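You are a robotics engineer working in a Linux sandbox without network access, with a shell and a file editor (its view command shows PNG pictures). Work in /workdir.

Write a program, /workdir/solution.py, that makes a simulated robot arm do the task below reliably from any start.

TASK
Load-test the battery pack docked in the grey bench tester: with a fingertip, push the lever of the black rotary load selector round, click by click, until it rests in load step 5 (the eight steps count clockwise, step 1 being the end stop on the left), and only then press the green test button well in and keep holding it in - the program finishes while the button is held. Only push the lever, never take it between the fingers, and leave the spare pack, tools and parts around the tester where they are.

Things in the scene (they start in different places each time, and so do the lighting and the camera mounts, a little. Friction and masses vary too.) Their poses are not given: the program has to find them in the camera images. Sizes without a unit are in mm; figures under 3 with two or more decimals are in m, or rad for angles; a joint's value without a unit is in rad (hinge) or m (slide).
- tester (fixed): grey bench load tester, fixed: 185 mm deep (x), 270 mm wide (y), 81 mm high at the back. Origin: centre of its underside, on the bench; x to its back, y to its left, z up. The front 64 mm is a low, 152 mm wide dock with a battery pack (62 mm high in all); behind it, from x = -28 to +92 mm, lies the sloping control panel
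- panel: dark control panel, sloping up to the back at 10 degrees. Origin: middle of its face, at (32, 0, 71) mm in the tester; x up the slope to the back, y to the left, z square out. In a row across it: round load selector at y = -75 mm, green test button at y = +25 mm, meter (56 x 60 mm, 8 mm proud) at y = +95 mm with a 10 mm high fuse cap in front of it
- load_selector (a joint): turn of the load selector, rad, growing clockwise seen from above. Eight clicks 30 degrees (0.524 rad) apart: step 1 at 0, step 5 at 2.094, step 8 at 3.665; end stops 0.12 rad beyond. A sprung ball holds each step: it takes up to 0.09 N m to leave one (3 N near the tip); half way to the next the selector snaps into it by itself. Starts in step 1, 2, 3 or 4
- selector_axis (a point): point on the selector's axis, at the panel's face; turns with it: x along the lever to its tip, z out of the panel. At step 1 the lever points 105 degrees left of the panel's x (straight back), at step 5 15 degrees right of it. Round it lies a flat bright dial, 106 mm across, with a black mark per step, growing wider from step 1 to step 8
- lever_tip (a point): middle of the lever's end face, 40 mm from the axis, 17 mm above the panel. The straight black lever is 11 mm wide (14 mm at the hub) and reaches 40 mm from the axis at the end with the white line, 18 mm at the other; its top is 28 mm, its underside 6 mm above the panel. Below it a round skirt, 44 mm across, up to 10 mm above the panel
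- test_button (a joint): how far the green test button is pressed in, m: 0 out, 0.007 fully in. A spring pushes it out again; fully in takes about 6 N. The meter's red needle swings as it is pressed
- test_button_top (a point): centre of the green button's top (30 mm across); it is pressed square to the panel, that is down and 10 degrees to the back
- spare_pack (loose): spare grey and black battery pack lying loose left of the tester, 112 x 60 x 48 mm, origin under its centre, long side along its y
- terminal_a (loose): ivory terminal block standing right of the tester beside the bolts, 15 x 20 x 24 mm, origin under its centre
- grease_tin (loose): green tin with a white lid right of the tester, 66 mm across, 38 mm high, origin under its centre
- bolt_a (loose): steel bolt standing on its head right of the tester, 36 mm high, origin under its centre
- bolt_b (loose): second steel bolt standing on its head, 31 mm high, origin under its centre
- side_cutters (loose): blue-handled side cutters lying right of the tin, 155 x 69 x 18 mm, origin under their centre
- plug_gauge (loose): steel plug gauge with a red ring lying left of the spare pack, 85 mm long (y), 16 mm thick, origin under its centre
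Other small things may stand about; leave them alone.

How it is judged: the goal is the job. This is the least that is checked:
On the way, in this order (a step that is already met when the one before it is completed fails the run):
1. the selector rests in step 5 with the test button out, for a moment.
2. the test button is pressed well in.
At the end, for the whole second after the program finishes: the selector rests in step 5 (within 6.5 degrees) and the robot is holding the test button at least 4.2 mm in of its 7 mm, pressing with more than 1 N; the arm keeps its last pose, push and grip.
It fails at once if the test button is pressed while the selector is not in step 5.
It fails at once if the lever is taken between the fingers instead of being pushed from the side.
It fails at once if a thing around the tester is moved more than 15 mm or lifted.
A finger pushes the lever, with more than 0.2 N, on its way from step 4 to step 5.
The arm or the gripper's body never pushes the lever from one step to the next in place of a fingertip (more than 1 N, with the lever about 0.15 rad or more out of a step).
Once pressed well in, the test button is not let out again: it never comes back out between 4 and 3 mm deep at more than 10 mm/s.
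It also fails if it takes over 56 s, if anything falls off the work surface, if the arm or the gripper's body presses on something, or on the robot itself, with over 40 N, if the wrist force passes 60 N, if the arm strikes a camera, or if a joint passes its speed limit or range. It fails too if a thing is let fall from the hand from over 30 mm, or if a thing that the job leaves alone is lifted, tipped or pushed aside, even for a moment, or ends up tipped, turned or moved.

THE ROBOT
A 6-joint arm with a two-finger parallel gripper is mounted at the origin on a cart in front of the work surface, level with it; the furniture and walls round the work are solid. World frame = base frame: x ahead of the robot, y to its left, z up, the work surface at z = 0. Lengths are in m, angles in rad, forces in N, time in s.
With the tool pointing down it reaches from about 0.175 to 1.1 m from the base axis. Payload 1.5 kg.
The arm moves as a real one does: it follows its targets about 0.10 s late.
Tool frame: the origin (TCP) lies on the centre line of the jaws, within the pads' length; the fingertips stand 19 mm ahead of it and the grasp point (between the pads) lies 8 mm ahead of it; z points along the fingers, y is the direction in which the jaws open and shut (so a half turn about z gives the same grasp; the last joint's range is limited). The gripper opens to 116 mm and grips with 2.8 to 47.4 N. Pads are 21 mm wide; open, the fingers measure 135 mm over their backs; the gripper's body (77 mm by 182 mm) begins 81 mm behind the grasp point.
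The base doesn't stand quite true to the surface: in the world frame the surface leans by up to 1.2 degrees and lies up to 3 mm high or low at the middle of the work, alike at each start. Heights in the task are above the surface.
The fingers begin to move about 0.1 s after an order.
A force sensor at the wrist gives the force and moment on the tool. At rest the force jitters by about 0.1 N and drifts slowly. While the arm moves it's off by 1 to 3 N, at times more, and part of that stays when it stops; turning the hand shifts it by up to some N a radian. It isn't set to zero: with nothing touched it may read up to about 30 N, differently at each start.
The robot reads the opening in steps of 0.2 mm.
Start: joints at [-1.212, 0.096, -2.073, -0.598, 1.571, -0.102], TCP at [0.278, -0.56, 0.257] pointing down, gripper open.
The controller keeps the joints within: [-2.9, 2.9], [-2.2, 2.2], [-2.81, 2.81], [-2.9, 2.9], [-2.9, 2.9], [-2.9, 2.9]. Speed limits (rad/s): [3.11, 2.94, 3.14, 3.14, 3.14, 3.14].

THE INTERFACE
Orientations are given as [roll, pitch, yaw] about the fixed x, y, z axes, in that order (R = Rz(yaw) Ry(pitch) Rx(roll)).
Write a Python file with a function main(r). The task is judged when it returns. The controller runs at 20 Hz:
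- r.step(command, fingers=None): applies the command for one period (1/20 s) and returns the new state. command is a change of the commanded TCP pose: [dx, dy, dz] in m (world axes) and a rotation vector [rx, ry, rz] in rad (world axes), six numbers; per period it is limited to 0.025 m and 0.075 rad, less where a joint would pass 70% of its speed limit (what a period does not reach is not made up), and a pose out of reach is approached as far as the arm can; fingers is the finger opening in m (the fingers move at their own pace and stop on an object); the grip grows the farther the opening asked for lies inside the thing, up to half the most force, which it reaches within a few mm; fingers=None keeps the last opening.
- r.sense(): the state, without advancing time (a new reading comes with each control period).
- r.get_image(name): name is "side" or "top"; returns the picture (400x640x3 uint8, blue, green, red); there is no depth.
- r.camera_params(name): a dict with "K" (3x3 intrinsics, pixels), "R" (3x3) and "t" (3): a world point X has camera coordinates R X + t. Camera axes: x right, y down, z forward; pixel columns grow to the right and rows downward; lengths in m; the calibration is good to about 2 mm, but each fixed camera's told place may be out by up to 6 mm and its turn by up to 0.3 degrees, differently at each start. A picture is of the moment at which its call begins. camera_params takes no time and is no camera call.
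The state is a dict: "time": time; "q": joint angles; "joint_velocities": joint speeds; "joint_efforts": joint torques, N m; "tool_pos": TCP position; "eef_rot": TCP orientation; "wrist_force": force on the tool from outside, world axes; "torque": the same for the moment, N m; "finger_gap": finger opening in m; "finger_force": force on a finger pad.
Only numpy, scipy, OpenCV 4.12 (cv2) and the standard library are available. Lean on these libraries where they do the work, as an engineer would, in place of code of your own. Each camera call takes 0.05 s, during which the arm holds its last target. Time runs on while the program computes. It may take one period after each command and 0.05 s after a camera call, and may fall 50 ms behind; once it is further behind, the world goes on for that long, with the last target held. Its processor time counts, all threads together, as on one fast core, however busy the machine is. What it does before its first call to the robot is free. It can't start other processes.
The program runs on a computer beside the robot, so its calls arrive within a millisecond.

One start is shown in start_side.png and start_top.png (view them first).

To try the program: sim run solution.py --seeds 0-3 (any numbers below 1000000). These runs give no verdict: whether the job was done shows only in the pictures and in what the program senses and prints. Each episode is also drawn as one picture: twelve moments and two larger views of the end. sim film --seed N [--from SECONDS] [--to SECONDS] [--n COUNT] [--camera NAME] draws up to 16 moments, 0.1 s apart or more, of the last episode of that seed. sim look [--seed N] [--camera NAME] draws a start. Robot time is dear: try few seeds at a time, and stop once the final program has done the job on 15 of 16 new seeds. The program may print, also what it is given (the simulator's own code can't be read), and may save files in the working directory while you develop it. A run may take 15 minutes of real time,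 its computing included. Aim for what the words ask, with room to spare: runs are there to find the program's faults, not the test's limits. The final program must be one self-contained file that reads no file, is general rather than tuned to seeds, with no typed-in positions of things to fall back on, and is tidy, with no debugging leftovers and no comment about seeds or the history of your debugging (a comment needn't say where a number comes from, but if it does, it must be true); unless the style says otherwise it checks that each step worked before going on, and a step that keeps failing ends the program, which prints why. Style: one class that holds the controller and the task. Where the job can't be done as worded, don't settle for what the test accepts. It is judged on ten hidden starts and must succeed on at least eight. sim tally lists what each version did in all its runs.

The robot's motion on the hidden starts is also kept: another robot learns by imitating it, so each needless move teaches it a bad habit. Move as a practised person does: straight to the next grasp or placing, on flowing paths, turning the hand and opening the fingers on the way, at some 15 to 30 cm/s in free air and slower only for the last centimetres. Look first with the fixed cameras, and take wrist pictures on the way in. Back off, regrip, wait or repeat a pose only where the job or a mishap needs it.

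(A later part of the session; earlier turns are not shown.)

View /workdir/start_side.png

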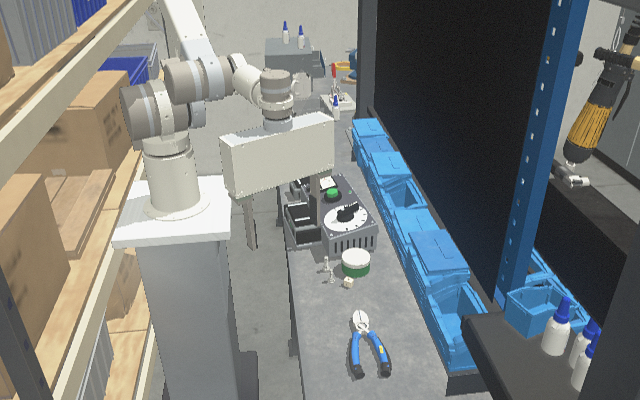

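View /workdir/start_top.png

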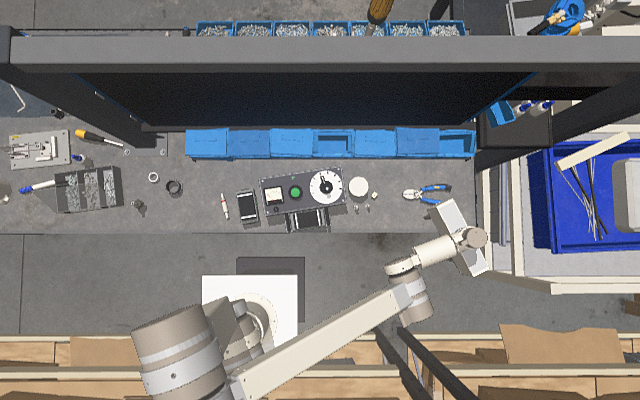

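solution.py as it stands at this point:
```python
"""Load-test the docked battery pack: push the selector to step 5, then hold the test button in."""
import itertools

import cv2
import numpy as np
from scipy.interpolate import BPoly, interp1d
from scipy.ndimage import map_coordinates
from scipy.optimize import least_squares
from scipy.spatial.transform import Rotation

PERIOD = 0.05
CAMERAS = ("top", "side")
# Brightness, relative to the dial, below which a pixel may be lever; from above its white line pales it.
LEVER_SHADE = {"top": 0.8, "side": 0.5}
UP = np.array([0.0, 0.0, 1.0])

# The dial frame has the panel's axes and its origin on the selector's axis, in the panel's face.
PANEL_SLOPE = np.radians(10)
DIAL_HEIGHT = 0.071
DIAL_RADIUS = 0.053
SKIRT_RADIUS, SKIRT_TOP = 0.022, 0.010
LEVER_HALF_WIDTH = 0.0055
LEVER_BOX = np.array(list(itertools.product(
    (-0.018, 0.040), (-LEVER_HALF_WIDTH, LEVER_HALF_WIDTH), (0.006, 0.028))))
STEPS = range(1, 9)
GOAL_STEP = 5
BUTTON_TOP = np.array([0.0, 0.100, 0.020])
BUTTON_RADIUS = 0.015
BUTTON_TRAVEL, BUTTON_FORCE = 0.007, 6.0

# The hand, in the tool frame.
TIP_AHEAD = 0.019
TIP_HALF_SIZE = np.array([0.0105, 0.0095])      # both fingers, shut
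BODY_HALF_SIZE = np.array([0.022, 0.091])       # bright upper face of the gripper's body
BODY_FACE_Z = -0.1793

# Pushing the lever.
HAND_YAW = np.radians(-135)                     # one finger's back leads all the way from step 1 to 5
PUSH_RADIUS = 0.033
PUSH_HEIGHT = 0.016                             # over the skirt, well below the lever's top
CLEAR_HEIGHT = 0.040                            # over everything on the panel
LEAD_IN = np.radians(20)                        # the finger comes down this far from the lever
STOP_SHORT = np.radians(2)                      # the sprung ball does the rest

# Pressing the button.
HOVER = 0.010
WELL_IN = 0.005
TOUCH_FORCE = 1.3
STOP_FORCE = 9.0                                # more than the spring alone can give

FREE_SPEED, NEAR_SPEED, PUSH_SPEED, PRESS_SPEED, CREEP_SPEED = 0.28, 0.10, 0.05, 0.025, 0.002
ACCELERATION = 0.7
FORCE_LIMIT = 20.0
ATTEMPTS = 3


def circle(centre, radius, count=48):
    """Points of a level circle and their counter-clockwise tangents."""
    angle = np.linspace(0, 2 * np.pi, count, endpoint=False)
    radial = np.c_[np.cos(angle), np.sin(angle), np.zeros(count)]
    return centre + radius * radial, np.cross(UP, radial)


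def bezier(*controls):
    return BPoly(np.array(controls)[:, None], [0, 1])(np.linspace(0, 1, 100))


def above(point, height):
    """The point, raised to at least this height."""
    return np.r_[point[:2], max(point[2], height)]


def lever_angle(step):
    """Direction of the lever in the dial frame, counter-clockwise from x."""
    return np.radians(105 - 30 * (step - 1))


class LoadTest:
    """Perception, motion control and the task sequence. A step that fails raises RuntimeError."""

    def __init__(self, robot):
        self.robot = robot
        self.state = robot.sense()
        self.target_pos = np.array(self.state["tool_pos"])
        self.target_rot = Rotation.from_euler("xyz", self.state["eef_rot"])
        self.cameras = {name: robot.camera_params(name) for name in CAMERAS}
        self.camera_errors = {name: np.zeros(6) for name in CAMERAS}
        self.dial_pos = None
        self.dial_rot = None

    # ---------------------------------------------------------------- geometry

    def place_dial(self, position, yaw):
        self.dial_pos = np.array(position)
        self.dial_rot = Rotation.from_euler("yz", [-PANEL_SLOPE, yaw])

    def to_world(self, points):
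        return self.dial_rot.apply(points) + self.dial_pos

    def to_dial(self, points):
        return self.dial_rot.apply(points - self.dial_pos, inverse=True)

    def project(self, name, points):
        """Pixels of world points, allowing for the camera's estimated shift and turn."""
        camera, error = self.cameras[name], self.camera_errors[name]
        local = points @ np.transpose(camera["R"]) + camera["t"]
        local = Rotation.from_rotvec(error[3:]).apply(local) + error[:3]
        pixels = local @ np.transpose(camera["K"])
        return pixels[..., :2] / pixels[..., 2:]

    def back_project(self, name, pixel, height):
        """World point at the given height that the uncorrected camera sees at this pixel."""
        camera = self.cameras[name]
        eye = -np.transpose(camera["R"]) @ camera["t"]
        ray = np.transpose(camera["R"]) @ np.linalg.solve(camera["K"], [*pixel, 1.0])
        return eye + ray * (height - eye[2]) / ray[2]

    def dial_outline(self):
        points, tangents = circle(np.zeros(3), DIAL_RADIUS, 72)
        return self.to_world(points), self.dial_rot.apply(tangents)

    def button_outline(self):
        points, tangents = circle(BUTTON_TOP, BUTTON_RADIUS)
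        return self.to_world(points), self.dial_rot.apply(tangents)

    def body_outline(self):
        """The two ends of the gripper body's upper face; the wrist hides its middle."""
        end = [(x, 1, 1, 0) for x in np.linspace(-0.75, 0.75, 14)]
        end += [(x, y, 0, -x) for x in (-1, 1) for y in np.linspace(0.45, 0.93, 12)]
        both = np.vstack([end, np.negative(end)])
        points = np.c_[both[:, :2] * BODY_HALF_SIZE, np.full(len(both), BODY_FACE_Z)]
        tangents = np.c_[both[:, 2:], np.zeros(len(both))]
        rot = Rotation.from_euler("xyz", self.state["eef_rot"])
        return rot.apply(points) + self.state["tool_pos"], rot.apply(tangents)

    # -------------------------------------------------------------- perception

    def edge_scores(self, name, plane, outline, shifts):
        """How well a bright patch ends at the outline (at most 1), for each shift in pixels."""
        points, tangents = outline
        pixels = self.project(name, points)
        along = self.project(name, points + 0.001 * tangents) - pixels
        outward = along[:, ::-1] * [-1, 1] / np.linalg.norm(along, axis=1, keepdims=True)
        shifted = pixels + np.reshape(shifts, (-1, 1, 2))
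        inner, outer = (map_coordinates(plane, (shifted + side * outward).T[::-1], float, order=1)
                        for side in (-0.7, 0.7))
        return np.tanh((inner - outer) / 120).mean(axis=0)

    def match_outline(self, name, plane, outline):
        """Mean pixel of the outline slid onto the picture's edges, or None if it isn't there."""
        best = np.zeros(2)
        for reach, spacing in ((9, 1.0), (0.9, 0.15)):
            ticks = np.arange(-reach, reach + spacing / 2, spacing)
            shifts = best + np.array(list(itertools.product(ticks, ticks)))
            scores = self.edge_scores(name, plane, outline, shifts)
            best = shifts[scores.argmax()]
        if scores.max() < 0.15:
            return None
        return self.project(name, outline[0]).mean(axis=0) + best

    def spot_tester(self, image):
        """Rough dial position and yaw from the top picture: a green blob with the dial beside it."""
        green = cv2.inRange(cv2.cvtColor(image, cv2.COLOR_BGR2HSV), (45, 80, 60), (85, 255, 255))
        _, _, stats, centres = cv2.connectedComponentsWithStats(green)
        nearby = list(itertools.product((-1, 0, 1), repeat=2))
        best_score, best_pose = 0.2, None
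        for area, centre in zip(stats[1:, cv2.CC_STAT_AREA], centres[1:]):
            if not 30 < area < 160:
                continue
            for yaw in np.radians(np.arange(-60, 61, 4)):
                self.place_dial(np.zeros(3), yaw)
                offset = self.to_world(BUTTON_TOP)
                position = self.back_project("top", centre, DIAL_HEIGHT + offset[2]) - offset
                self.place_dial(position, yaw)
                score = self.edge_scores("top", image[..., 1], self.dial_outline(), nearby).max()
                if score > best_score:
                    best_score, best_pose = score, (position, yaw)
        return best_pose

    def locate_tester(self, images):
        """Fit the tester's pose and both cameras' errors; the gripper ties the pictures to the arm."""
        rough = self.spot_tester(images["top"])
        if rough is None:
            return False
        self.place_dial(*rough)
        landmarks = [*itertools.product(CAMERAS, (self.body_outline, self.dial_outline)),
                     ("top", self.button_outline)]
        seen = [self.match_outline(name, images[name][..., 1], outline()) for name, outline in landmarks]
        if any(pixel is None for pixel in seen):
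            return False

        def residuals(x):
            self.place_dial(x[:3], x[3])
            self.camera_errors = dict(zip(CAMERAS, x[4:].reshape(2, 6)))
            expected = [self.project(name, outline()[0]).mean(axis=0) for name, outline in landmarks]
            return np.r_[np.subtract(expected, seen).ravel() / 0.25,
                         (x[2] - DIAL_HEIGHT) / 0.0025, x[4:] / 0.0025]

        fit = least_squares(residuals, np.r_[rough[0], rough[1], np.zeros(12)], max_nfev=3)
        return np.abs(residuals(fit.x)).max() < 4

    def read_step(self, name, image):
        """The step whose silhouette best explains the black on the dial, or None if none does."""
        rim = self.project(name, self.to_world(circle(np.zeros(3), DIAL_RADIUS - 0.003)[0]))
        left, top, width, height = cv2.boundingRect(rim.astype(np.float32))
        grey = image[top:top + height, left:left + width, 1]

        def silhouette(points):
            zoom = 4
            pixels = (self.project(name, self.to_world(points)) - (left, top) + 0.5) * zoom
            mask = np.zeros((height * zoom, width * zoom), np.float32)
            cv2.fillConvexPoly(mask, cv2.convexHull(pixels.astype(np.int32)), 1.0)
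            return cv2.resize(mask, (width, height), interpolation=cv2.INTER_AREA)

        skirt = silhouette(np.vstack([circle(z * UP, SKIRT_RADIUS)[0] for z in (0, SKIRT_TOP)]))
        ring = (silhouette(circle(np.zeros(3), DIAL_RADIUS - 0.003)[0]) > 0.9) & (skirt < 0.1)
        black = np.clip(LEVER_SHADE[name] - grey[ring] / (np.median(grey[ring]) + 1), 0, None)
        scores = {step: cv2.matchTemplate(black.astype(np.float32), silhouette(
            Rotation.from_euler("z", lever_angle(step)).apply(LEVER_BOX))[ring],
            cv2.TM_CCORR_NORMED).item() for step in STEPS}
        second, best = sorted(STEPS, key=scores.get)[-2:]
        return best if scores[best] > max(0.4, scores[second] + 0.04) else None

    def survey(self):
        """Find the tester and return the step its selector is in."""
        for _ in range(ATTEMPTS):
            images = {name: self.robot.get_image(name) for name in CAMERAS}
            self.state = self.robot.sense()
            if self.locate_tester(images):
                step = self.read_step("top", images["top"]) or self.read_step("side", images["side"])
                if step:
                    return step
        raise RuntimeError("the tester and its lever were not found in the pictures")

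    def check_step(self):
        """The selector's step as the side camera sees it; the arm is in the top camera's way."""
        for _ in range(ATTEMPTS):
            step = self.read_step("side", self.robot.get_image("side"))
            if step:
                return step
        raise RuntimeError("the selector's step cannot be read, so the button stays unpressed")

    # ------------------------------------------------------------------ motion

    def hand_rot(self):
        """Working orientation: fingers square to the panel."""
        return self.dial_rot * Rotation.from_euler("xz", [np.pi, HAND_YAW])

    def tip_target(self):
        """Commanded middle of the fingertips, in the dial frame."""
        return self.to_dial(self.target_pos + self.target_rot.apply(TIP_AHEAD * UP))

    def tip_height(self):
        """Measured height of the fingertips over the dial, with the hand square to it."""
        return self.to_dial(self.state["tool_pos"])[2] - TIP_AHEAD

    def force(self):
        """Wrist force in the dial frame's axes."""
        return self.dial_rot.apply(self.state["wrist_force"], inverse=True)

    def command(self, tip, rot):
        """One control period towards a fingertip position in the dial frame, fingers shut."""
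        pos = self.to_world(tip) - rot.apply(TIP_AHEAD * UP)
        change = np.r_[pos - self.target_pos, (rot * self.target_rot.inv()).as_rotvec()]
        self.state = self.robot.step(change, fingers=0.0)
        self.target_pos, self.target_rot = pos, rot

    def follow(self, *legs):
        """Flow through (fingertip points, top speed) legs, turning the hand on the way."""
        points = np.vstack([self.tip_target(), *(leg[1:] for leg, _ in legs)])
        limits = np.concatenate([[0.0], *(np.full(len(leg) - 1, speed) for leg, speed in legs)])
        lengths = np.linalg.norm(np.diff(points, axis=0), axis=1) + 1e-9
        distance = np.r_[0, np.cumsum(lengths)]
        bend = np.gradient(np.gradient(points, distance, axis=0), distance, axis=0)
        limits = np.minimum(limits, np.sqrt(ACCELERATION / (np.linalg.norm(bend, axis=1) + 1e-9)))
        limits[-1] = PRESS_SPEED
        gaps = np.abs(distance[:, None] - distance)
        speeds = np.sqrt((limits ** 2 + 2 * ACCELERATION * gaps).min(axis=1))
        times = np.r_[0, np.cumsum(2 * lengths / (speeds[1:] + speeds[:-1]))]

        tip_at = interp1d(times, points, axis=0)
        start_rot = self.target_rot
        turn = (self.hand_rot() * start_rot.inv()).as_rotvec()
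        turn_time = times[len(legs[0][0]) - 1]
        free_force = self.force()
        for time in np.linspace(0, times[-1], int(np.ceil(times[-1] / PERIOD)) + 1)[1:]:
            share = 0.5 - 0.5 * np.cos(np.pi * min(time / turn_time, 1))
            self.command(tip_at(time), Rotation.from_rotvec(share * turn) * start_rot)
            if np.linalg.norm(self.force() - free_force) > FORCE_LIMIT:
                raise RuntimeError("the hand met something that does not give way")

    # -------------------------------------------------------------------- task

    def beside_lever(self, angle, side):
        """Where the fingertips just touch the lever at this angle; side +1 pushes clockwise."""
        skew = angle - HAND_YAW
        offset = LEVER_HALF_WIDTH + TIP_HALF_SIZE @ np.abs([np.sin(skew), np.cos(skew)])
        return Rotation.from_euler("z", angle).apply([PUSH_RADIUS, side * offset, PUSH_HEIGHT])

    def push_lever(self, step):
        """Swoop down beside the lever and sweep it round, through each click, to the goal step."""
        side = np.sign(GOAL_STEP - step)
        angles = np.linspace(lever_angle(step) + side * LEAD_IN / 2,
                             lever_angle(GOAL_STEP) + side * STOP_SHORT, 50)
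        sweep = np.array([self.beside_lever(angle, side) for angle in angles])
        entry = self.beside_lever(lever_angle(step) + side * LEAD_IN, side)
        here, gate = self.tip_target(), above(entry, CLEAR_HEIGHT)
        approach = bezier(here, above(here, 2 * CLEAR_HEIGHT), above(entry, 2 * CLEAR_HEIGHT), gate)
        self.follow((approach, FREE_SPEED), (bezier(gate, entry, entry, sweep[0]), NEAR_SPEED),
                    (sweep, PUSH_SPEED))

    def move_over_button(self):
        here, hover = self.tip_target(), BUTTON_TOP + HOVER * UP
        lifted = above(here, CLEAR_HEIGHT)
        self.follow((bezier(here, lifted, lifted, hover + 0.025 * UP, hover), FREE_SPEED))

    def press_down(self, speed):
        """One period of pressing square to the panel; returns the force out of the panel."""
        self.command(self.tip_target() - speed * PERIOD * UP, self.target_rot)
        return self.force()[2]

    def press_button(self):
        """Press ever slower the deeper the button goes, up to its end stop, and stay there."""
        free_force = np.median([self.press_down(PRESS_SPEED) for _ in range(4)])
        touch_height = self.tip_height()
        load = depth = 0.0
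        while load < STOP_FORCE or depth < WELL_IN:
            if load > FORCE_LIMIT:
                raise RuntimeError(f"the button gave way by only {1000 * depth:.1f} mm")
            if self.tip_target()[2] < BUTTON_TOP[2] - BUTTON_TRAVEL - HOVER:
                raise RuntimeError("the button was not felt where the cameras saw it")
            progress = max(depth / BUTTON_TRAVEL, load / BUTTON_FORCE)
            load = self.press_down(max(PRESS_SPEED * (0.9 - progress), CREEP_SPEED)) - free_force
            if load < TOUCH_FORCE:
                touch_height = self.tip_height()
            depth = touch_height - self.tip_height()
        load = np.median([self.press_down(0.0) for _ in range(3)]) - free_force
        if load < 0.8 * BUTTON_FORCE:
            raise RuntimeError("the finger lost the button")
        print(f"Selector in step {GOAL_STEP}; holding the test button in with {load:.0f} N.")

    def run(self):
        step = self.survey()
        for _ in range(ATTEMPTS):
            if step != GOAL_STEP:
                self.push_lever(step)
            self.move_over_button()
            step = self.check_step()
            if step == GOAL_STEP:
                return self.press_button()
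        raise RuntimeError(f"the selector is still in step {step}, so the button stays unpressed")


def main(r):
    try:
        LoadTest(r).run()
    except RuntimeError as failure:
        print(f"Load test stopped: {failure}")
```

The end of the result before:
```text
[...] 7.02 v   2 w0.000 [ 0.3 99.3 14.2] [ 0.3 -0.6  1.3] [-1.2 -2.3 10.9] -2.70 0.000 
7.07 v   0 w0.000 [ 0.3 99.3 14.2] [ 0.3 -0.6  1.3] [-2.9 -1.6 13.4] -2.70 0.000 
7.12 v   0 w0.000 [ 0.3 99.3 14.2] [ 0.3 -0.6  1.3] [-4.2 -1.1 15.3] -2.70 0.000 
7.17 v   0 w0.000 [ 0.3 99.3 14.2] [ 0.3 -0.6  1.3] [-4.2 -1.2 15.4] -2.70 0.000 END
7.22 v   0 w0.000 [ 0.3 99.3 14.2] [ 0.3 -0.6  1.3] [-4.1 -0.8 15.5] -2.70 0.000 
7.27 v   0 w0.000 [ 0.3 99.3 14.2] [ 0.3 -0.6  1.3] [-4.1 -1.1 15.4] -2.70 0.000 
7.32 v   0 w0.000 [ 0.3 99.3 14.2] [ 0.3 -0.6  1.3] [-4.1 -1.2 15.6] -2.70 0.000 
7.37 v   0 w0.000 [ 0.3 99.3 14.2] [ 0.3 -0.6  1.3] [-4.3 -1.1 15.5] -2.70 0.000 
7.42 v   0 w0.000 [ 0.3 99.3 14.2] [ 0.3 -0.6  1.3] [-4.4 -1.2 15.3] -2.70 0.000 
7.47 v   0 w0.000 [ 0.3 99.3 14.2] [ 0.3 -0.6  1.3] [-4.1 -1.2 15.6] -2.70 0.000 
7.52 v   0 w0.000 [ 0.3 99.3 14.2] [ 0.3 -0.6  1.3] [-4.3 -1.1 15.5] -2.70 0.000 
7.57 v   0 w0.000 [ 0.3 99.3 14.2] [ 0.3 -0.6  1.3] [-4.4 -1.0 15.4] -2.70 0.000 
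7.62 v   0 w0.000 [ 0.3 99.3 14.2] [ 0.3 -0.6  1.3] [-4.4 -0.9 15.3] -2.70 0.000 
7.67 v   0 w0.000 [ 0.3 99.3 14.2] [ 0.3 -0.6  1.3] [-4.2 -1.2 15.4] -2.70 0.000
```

```bash
cd /workdir; python3 - <<'E'
s=open('solution.py').read()
s=s.replace('''            progress = max(depth / BUTTON_TRAVEL, load / BUTTON_FORCE)
            load = self.press_down(max(PRESS_SPEED * (0.9 - progress), CREEP_SPEED)) - free_force
''','''            speed = max(PRESS_SPEED * (0.9 - depth / BUTTON_TRAVEL), CREEP_SPEED)
            load = self.press_down(speed) - free_force
''')
s=s.replace('''        pos = self.to_world(tip) - rot.apply(TIP_AHEAD * UP)
        change = np.r_[pos - self.target_pos, (rot * self.target_rot.inv()).as_rotvec()]
        self.state = self.robot.step(change, fingers=0.0)
''','''        turn = (rot * self.target_rot.inv()).as_rotvec()
        turn /= max(1, np.linalg.norm(turn) / MAX_TURN)
        rot = Rotation.from_rotvec(turn) * self.target_rot
        pos = self.to_world(tip) - rot.apply(TIP_AHEAD * UP)
        self.state = self.robot.step(np.r_[pos - self.target_pos, turn], fingers=0.0)
''')
s=s.replace("FORCE_LIMIT = 20.0\n","MAX_TURN = 0.07                                 # per period, inside the controller's limit\nFORCE_LIMIT = 25.0\n")
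open('solution.py','w').write(s)
t=open('tail.txt').read()
for n,v in(('under',24),('over',-26)):
    open(n+'.py','w').write(s+t+f'''
_p=LoadTest.push_lever;_c=[]
def pl(self,step):
    global STOP_SHORT
    STOP_SHORT=np.radians(2 if _c else {v});_c.append(1);print('push from',step);_p(self,step)
LoadTest.push_lever=pl
''')
E
mkdir -p old; mv data/r*.pkl old; sim run under.py --seeds 3; sim run over.py --seeds 4; python3 summ.py data/r*.pkl
```

```text
seed 3: ran (10.51 s, 0.06 s of it while the program computed)
  peaks (forces smoothed over 0.04 s; joint_speed as a share of its limit): {'wrist_N': 14.93, 'joint_speed': 0.5}
  printed:
    push from 1
    push from 4
    Selector in step 5; holding the test button in with 14 N.
    saved 28817
seed 3 drawn, picture: /workdir/pics/film_12_3.png
1 run
seed 4: ran (11.41 s, 0.06 s of it while the program computed)
  peaks (forces smoothed over 0.04 s; joint_speed as a share of its limit): {'wrist_N': 13.86, 'joint_speed': 0.52}
  printed:
    push from 3
    push from 6
    Selector in step 5; holding the test button in with 13 N.
    saved 25327
seed 4 drawn, picture: /workdir/pics/film_13_4.png
1 run
r25327 [ 418.9 -253.3   75.0] yaw-8 edge0.37 3 [0.0, 0.71] -> 5 [0.57, 0.71, 0.53] pics 4 q3 -2.63 q6 1.99 Fsw 8.2 hold 12.8 [-0.5 99.5 12.7] w0.063
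r28817 [ 420.2 -288.2   72.8] yaw2 edge0.52 1 [0.01, 0.63] -> 5 [0.55, 0.76, 0.59] pics 4 q3 -2.63 q6 1.71 Fsw 7.5 hold 13.9 [ 0.9 98.7 15.2] w0.064
```

```bash
cd /workdir; sed -n '1,75p;232,400p' solution.py; sim run solution.py --seeds 100-107
```

```text
"""Load-test the docked battery pack: push the selector to step 5, then hold the test button in."""
import itertools

import cv2
import numpy as np
from scipy.interpolate import BPoly, interp1d
from scipy.ndimage import map_coordinates
from scipy.optimize import least_squares
from scipy.spatial.transform import Rotation

PERIOD = 0.05
CAMERAS = ("top", "side")
# Brightness, relative to the dial, below which a pixel may be lever; from above its white line pales it.
LEVER_SHADE = {"top": 0.8, "side": 0.5}
UP = np.array([0.0, 0.0, 1.0])

# The dial frame has the panel's axes and its origin on the selector's axis, in the panel's face.
PANEL_SLOPE = np.radians(10)
DIAL_HEIGHT = 0.071
DIAL_RADIUS = 0.053
SKIRT_RADIUS, SKIRT_TOP = 0.022, 0.010
LEVER_HALF_WIDTH = 0.0055
LEVER_BOX = np.array(list(itertools.product(
    (-0.018, 0.040), (-LEVER_HALF_WIDTH, LEVER_HALF_WIDTH), (0.006, 0.028))))
STEPS = range(1, 9)
GOAL_STEP = 5
BUTTON_TOP = np.array([0.0, 0.100, 0.020])
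BUTTON_RADIUS = 0.015
BUTTON_TRAVEL, BUTTON_FORCE = 0.007, 6.0

# The hand, in the tool frame.
TIP_AHEAD = 0.019
TIP_HALF_SIZE = np.array([0.0105, 0.0095])      # both fingers, shut
BODY_HALF_SIZE = np.array([0.022, 0.091])       # bright upper face of the gripper's body
BODY_FACE_Z = -0.1793

# Pushing the lever.
HAND_YAW = np.radians(-135)                     # one finger's back leads all the way from step 1 to 5
PUSH_RADIUS = 0.033
PUSH_HEIGHT = 0.016                             # over the skirt, well below the lever's top
CLEAR_HEIGHT = 0.040                            # over everything on the panel
LEAD_IN = np.radians(20)                        # the finger comes down this far from the lever
STOP_SHORT = np.radians(2)                      # the sprung ball does the rest

# Pressing the button.
HOVER = 0.010
WELL_IN = 0.005
TOUCH_FORCE = 1.3
STOP_FORCE = 9.0                                # more than the spring alone can give

FREE_SPEED, NEAR_SPEED, PUSH_SPEED, PRESS_SPEED, CREEP_SPEED = 0.28, 0.10, 0.05, 0.025, 0.002
ACCELERATION = 0.7
MAX_TURN = 0.07                                 # per period, inside the controller's limit
FORCE_LIMIT = 25.0
ATTEMPTS = 3


def circle(centre, radius, count=48):
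    """Points of a level circle and their counter-clockwise tangents."""
    angle = np.linspace(0, 2 * np.pi, count, endpoint=False)
    radial = np.c_[np.cos(angle), np.sin(angle), np.zeros(count)]
    return centre + radius * radial, np.cross(UP, radial)


def bezier(*controls):
    return BPoly(np.array(controls)[:, None], [0, 1])(np.linspace(0, 1, 100))


def above(point, height):
    """The point, raised to at least this height."""
    return np.r_[point[:2], max(point[2], height)]


def lever_angle(step):
    """Direction of the lever in the dial frame, counter-clockwise from x."""
                if step:
                    return step
        raise RuntimeError("the tester and its lever were not found in the pictures")

    def check_step(self):
        """The selector's step as the side camera sees it; the arm is in the top camera's way."""
        for _ in range(ATTEMPTS):
            step = self.read_step("side", self.robot.get_image("side"))
            if step:
                return step
        raise RuntimeError("the selector's step cannot be read, so the button stays unpressed")

    # ------------------------------------------------------------------ motion

    def hand_rot(self):
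        """Working orientation: fingers square to the panel."""
        return self.dial_rot * Rotation.from_euler("xz", [np.pi, HAND_YAW])

    def tip_target(self):
        """Commanded middle of the fingertips, in the dial frame."""
        return self.to_dial(self.target_pos + self.target_rot.apply(TIP_AHEAD * UP))

    def tip_height(self):
        """Measured height of the fingertips over the dial, with the hand square to it."""
        return self.to_dial(self.state["tool_pos"])[2] - TIP_AHEAD

    def force(self):
        """Wrist force in the dial frame's axes."""
        return self.dial_rot.apply(self.state["wrist_force"], inverse=True)

    def command(self, tip, rot):
        """One control period towards a fingertip position in the dial frame, fingers shut."""
        turn = (rot * self.target_rot.inv()).as_rotvec()
        turn /= max(1, np.linalg.norm(turn) / MAX_TURN)
        rot = Rotation.from_rotvec(turn) * self.target_rot
        pos = self.to_world(tip) - rot.apply(TIP_AHEAD * UP)
        self.state = self.robot.step(np.r_[pos - self.target_pos, turn], fingers=0.0)
        self.target_pos, self.target_rot = pos, rot

    def follow(self, *legs):
        """Flow through (fingertip points, top speed) legs, turning the hand on the way."""
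        points = np.vstack([self.tip_target(), *(leg[1:] for leg, _ in legs)])
        limits = np.concatenate([[0.0], *(np.full(len(leg) - 1, speed) for leg, speed in legs)])
        lengths = np.linalg.norm(np.diff(points, axis=0), axis=1) + 1e-9
        distance = np.r_[0, np.cumsum(lengths)]
        bend = np.gradient(np.gradient(points, distance, axis=0), distance, axis=0)
        limits = np.minimum(limits, np.sqrt(ACCELERATION / (np.linalg.norm(bend, axis=1) + 1e-9)))
        limits[-1] = PRESS_SPEED
        gaps = np.abs(distance[:, None] - distance)
        speeds = np.sqrt((limits ** 2 + 2 * ACCELERATION * gaps).min(axis=1))
        times = np.r_[0, np.cumsum(2 * lengths / (speeds[1:] + speeds[:-1]))]

        tip_at = interp1d(times, points, axis=0)
        start_rot = self.target_rot
        turn = (self.hand_rot() * start_rot.inv()).as_rotvec()
        turn_time = times[len(legs[0][0]) - 1]
        free_force = self.force()
        for time in np.linspace(0, times[-1], int(np.ceil(times[-1] / PERIOD)) + 1)[1:]:
            share = 0.5 - 0.5 * np.cos(np.pi * min(time / turn_time, 1))
            self.command(tip_at(time), Rotation.from_rotvec(share * turn) * start_rot)
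            if np.linalg.norm(self.force() - free_force) > FORCE_LIMIT:
                raise RuntimeError("the hand met something that does not give way")

    # -------------------------------------------------------------------- task

    def beside_lever(self, angle, side):
        """Where the fingertips just touch the lever at this angle; side +1 pushes clockwise."""
        skew = angle - HAND_YAW
        offset = LEVER_HALF_WIDTH + TIP_HALF_SIZE @ np.abs([np.sin(skew), np.cos(skew)])
        return Rotation.from_euler("z", angle).apply([PUSH_RADIUS, side * offset, PUSH_HEIGHT])

    def push_lever(self, step):
        """Swoop down beside the lever and sweep it round, through each click, to the goal step."""
        side = np.sign(GOAL_STEP - step)
        angles = np.linspace(lever_angle(step) + side * LEAD_IN / 2,
                             lever_angle(GOAL_STEP) + side * STOP_SHORT, 50)
        sweep = np.array([self.beside_lever(angle, side) for angle in angles])
        entry = self.beside_lever(lever_angle(step) + side * LEAD_IN, side)
        here, gate = self.tip_target(), above(entry, CLEAR_HEIGHT)
        approach = bezier(here, above(here, 2 * CLEAR_HEIGHT), above(entry, 2 * CLEAR_HEIGHT), gate)
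        self.follow((approach, FREE_SPEED), (bezier(gate, entry, entry, sweep[0]), NEAR_SPEED),
                    (sweep, PUSH_SPEED))

    def move_over_button(self):
        here, hover = self.tip_target(), BUTTON_TOP + HOVER * UP
        lifted = above(here, CLEAR_HEIGHT)
        self.follow((bezier(here, lifted, lifted, hover + 0.025 * UP, hover), FREE_SPEED))

    def press_down(self, speed):
        """One period of pressing square to the panel; returns the force out of the panel."""
        self.command(self.tip_target() - speed * PERIOD * UP, self.target_rot)
        return self.force()[2]

    def press_button(self):
        """Press ever slower the deeper the button goes, up to its end stop, and stay there."""
        free_force = np.median([self.press_down(PRESS_SPEED) for _ in range(4)])
        touch_height = self.tip_height()
        load = depth = 0.0
        while load < STOP_FORCE or depth < WELL_IN:
            if load > FORCE_LIMIT:
                raise RuntimeError(f"the button gave way by only {1000 * depth:.1f} mm")
            if self.tip_target()[2] < BUTTON_TOP[2] - BUTTON_TRAVEL - HOVER:
                raise RuntimeError("the button was not felt where the cameras saw it")
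            speed = max(PRESS_SPEED * (0.9 - depth / BUTTON_TRAVEL), CREEP_SPEED)
            load = self.press_down(speed) - free_force
            if load < TOUCH_FORCE:
                touch_height = self.tip_height()
            depth = touch_height - self.tip_height()
        load = np.median([self.press_down(0.0) for _ in range(3)]) - free_force
        if load < 0.8 * BUTTON_FORCE:
            raise RuntimeError("the finger lost the button")
        print(f"Selector in step {GOAL_STEP}; holding the test button in with {load:.0f} N.")

    def run(self):
        step = self.survey()
        for _ in range(ATTEMPTS):
            if step != GOAL_STEP:
                self.push_lever(step)
            self.move_over_button()
            step = self.check_step()
            if step == GOAL_STEP:
                return self.press_button()
        raise RuntimeError(f"the selector is still in step {step}, so the button stays unpressed")


def main(r):
    try:
        LoadTest(r).run()
    except RuntimeError as failure:
        print(f"Load test stopped: {failure}")
seed 100: ran (7.17 s, 0.07 s of it while the program computed)
  peaks (forces smoothed over 0.04 s; joint_speed as a share of its limit): {'wrist_N': 13.84, 'joint_speed': 0.52}
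  printed:
    Selector in step 5; holding the test button in with 13 N.
seed 101: ran (7.92 s, 0.07 s of it while the program computed)
  peaks (forces smoothed over 0.04 s; joint_speed as a share of its limit): {'wrist_N': 14.01, 'joint_speed': 0.48}
  printed:
    Selector in step 5; holding the test button in with 14 N.
seed 102: ran (7.26 s, 0.06 s of it while the program computed)
  peaks (forces smoothed over 0.04 s; joint_speed as a share of its limit): {'wrist_N': 13.66, 'joint_speed': 0.49}
  printed:
    Selector in step 5; holding the test button in with 13 N.
seed 103: ran (6.86 s, 0.06 s of it while the program computed)
  peaks (forces smoothed over 0.04 s; joint_speed as a share of its limit): {'wrist_N': 14.06, 'joint_speed': 0.45}
  printed:
    Selector in step 5; holding the test button in with 14 N.
seed 104: ran (7.76 s, 0.06 s of it while the program computed)
  peaks (forces smoothed over 0.04 s; joint_speed as a share of its limit): {'wrist_N': 14.21, 'joint_speed': 0.5}
  printed:
    Selector in step 5; holding the test button in with 14 N.
seed 105: ran (7.76 s, 0.06 s of it while the program computed)
  peaks (forces smoothed over 0.04 s; joint_speed as a share of its limit): {'wrist_N': 16.0, 'joint_speed': 0.45}
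  printed:
    Selector in step 5; holding the test button in with 16 N.
seed 106: ran (6.97 s, 0.07 s of it while the program computed)
  peaks (forces smoothed over 0.04 s; joint_speed as a share of its limit): {'wrist_N': 14.63, 'joint_speed': 0.52}
  printed:
    Selector in step 5; holding the test button in with 15 N.
seed 107: ran (7.12 s, 0.07 s of it while the program computed)
  peaks (forces smoothed over 0.04 s; joint_speed as a share of its limit): {'wrist_N': 14.06, 'joint_speed': 0.46}
  printed:
    Selector in step 5; holding the test button in with 14 N.
seed 100 drawn, picture: /workdir/pics/film_21_100.png
seed 101 drawn, picture: /workdir/pics/film_21_101.png
seed 102 drawn, picture: /workdir/pics/film_21_102.png
seed 103 drawn, picture: /workdir/pics/film_21_103.png
seed 104 drawn, picture: /workdir/pics/film_21_104.png
seed 105 drawn, picture: /workdir/pics/film_21_105.png
seed 106 drawn, picture: /workdir/pics/film_21_106.png
seed 107 drawn, picture: /workdir/pics/film_21_107.png
8 run
```

```bash
cd /workdir; sim run solution.py --seeds 108-115 | grep -v drawn; sim tally; python3 - <<'E'
import cv2,glob,numpy as np
T=[]
for s in range(100,116):
    im=cv2.imread(glob.glob(f'pics/film_*_{s}.png')[0])
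    a=cv2.resize(im[850:935,215:375],None,fx=2.5,fy=2.5,interpolation=cv2.INTER_CUBIC);b=cv2.resize(im[840:980,835:995],None,fx=2.5,fy=1.75,interpolation=cv2.INTER_CUBIC)
    t=np.vstack([a,b]);cv2.putText(t,str(s),(5,20),0,.7,(0,255,255),2);T.append(t)
cv2.imwrite('z.png',np.vstack([np.hstack(T[i:i+4]) for i in range(0,16,4)]))
E
```

View /workdir/z.png

```text
seed 108: ran (8.17 s, 0.07 s of it while the program computed)
  peaks (forces smoothed over 0.04 s; joint_speed as a share of its limit): {'wrist_N': 15.51, 'joint_speed': 0.48}
  printed:
    Selector in step 5; holding the test button in with 15 N.
seed 109: ran (7.91 s, 0.06 s of it while the program computed)
  peaks (forces smoothed over 0.04 s; joint_speed as a share of its limit): {'wrist_N': 13.98, 'joint_speed': 0.46}
  printed:
    Selector in step 5; holding the test button in with 13 N.
seed 110: ran (7.62 s, 0.07 s of it while the program computed)
  peaks (forces smoothed over 0.04 s; joint_speed as a share of its limit): {'wrist_N': 16.16, 'joint_speed': 0.47}
  printed:
    Selector in step 5; holding the test button in with 15 N.
seed 111: ran (7.39 s, 0.09 s of it while the program computed)
  peaks (forces smoothed over 0.04 s; joint_speed as a share of its limit): {'wrist_N': 13.67, 'joint_speed': 0.49}
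  printed:
    Selector in step 5; holding the test button in with 14 N.
seed 112: ran (8.02 s, 0.07 s of it while the program computed)
  peaks (forces smoothed over 0.04 s; joint_speed as a share of its limit): {'wrist_N': 14.23, 'joint_speed': 0.5}
  printed:
    Selector in step 5; holding the test button in with 14 N.
seed 113: ran (7.76 s, 0.06 s of it while the program computed)
  peaks (forces smoothed over 0.04 s; joint_speed as a share of its limit): {'wrist_N': 13.48, 'joint_speed': 0.5}
  printed:
    Selector in step 5; holding the test button in with 13 N.
seed 114: ran (7.25 s, 0.05 s of it while the program computed)
  peaks (forces smoothed over 0.04 s; joint_speed as a share of its limit): {'wrist_N': 13.73, 'joint_speed': 0.48}
  printed:
    Selector in step 5; holding the test button in with 14 N.
seed 115: ran (8.05 s, 0.05 s of it while the program computed)
  peaks (forces smoothed over 0.04 s; joint_speed as a share of its limit): {'wrist_N': 15.19, 'joint_speed': 0.44}
  printed:
    Selector in step 5; holding the test button in with 15 N.
8 run
version 1, grab.py: 6 runs, on seeds 0-5; peak wrist force 0 N, highest fall 0 mm, largest shift of a thing to be left alone 0 mm
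version 2, poses.py: 1 runs, on seeds 5; peak wrist force 1 N, highest fall 0 mm, largest shift of a thing to be left alone 0 mm
version 3, dev.py: 1 runs, on seeds 5; peak wrist force 28 N, highest fall 0 mm, largest shift of a thing to be left alone 0 mm
version 4, dev.py: 3 runs, on seeds 0-2; peak wrist force 16 N, highest fall 0 mm, largest shift of a thing to be left alone 0 mm
version 5, under.py: 1 runs, on seeds 3; peak wrist force 15 N, highest fall 0 mm, largest shift of a thing to be left alone 0 mm
version 6, over.py: 1 runs, on seeds 4; peak wrist force 14 N, highest fall 0 mm, largest shift of a thing to be left alone 0 mm
version 7, solution.py as it stands: 16 runs, on seeds 100-115; peak wrist force 16 N, highest fall 0 mm, largest shift of a thing to be left alone 0 mm
```

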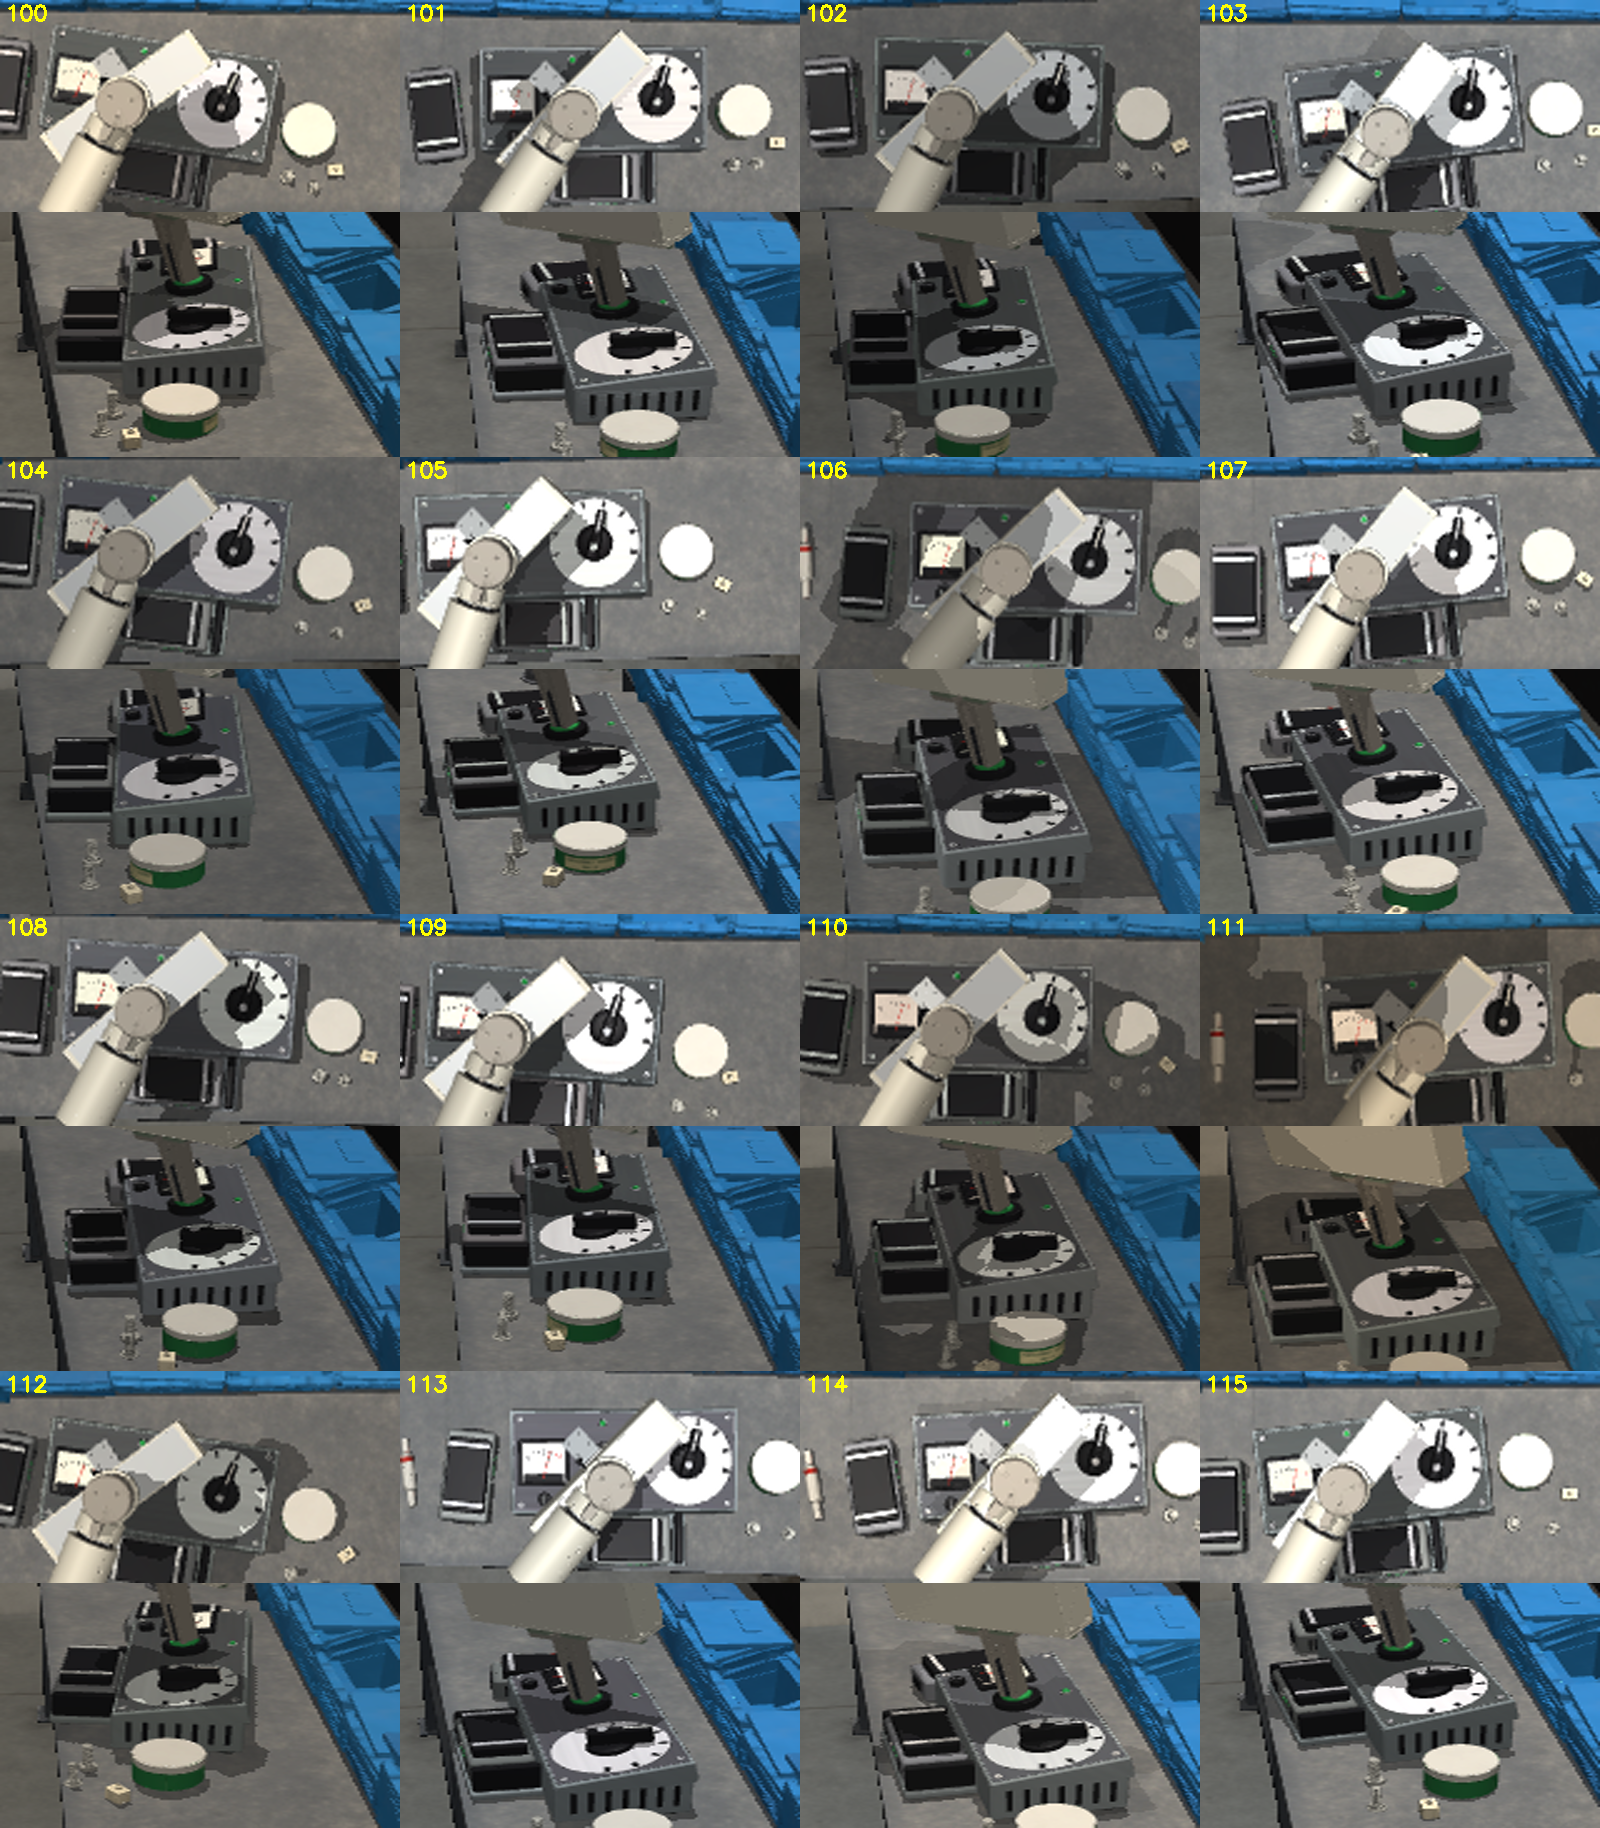

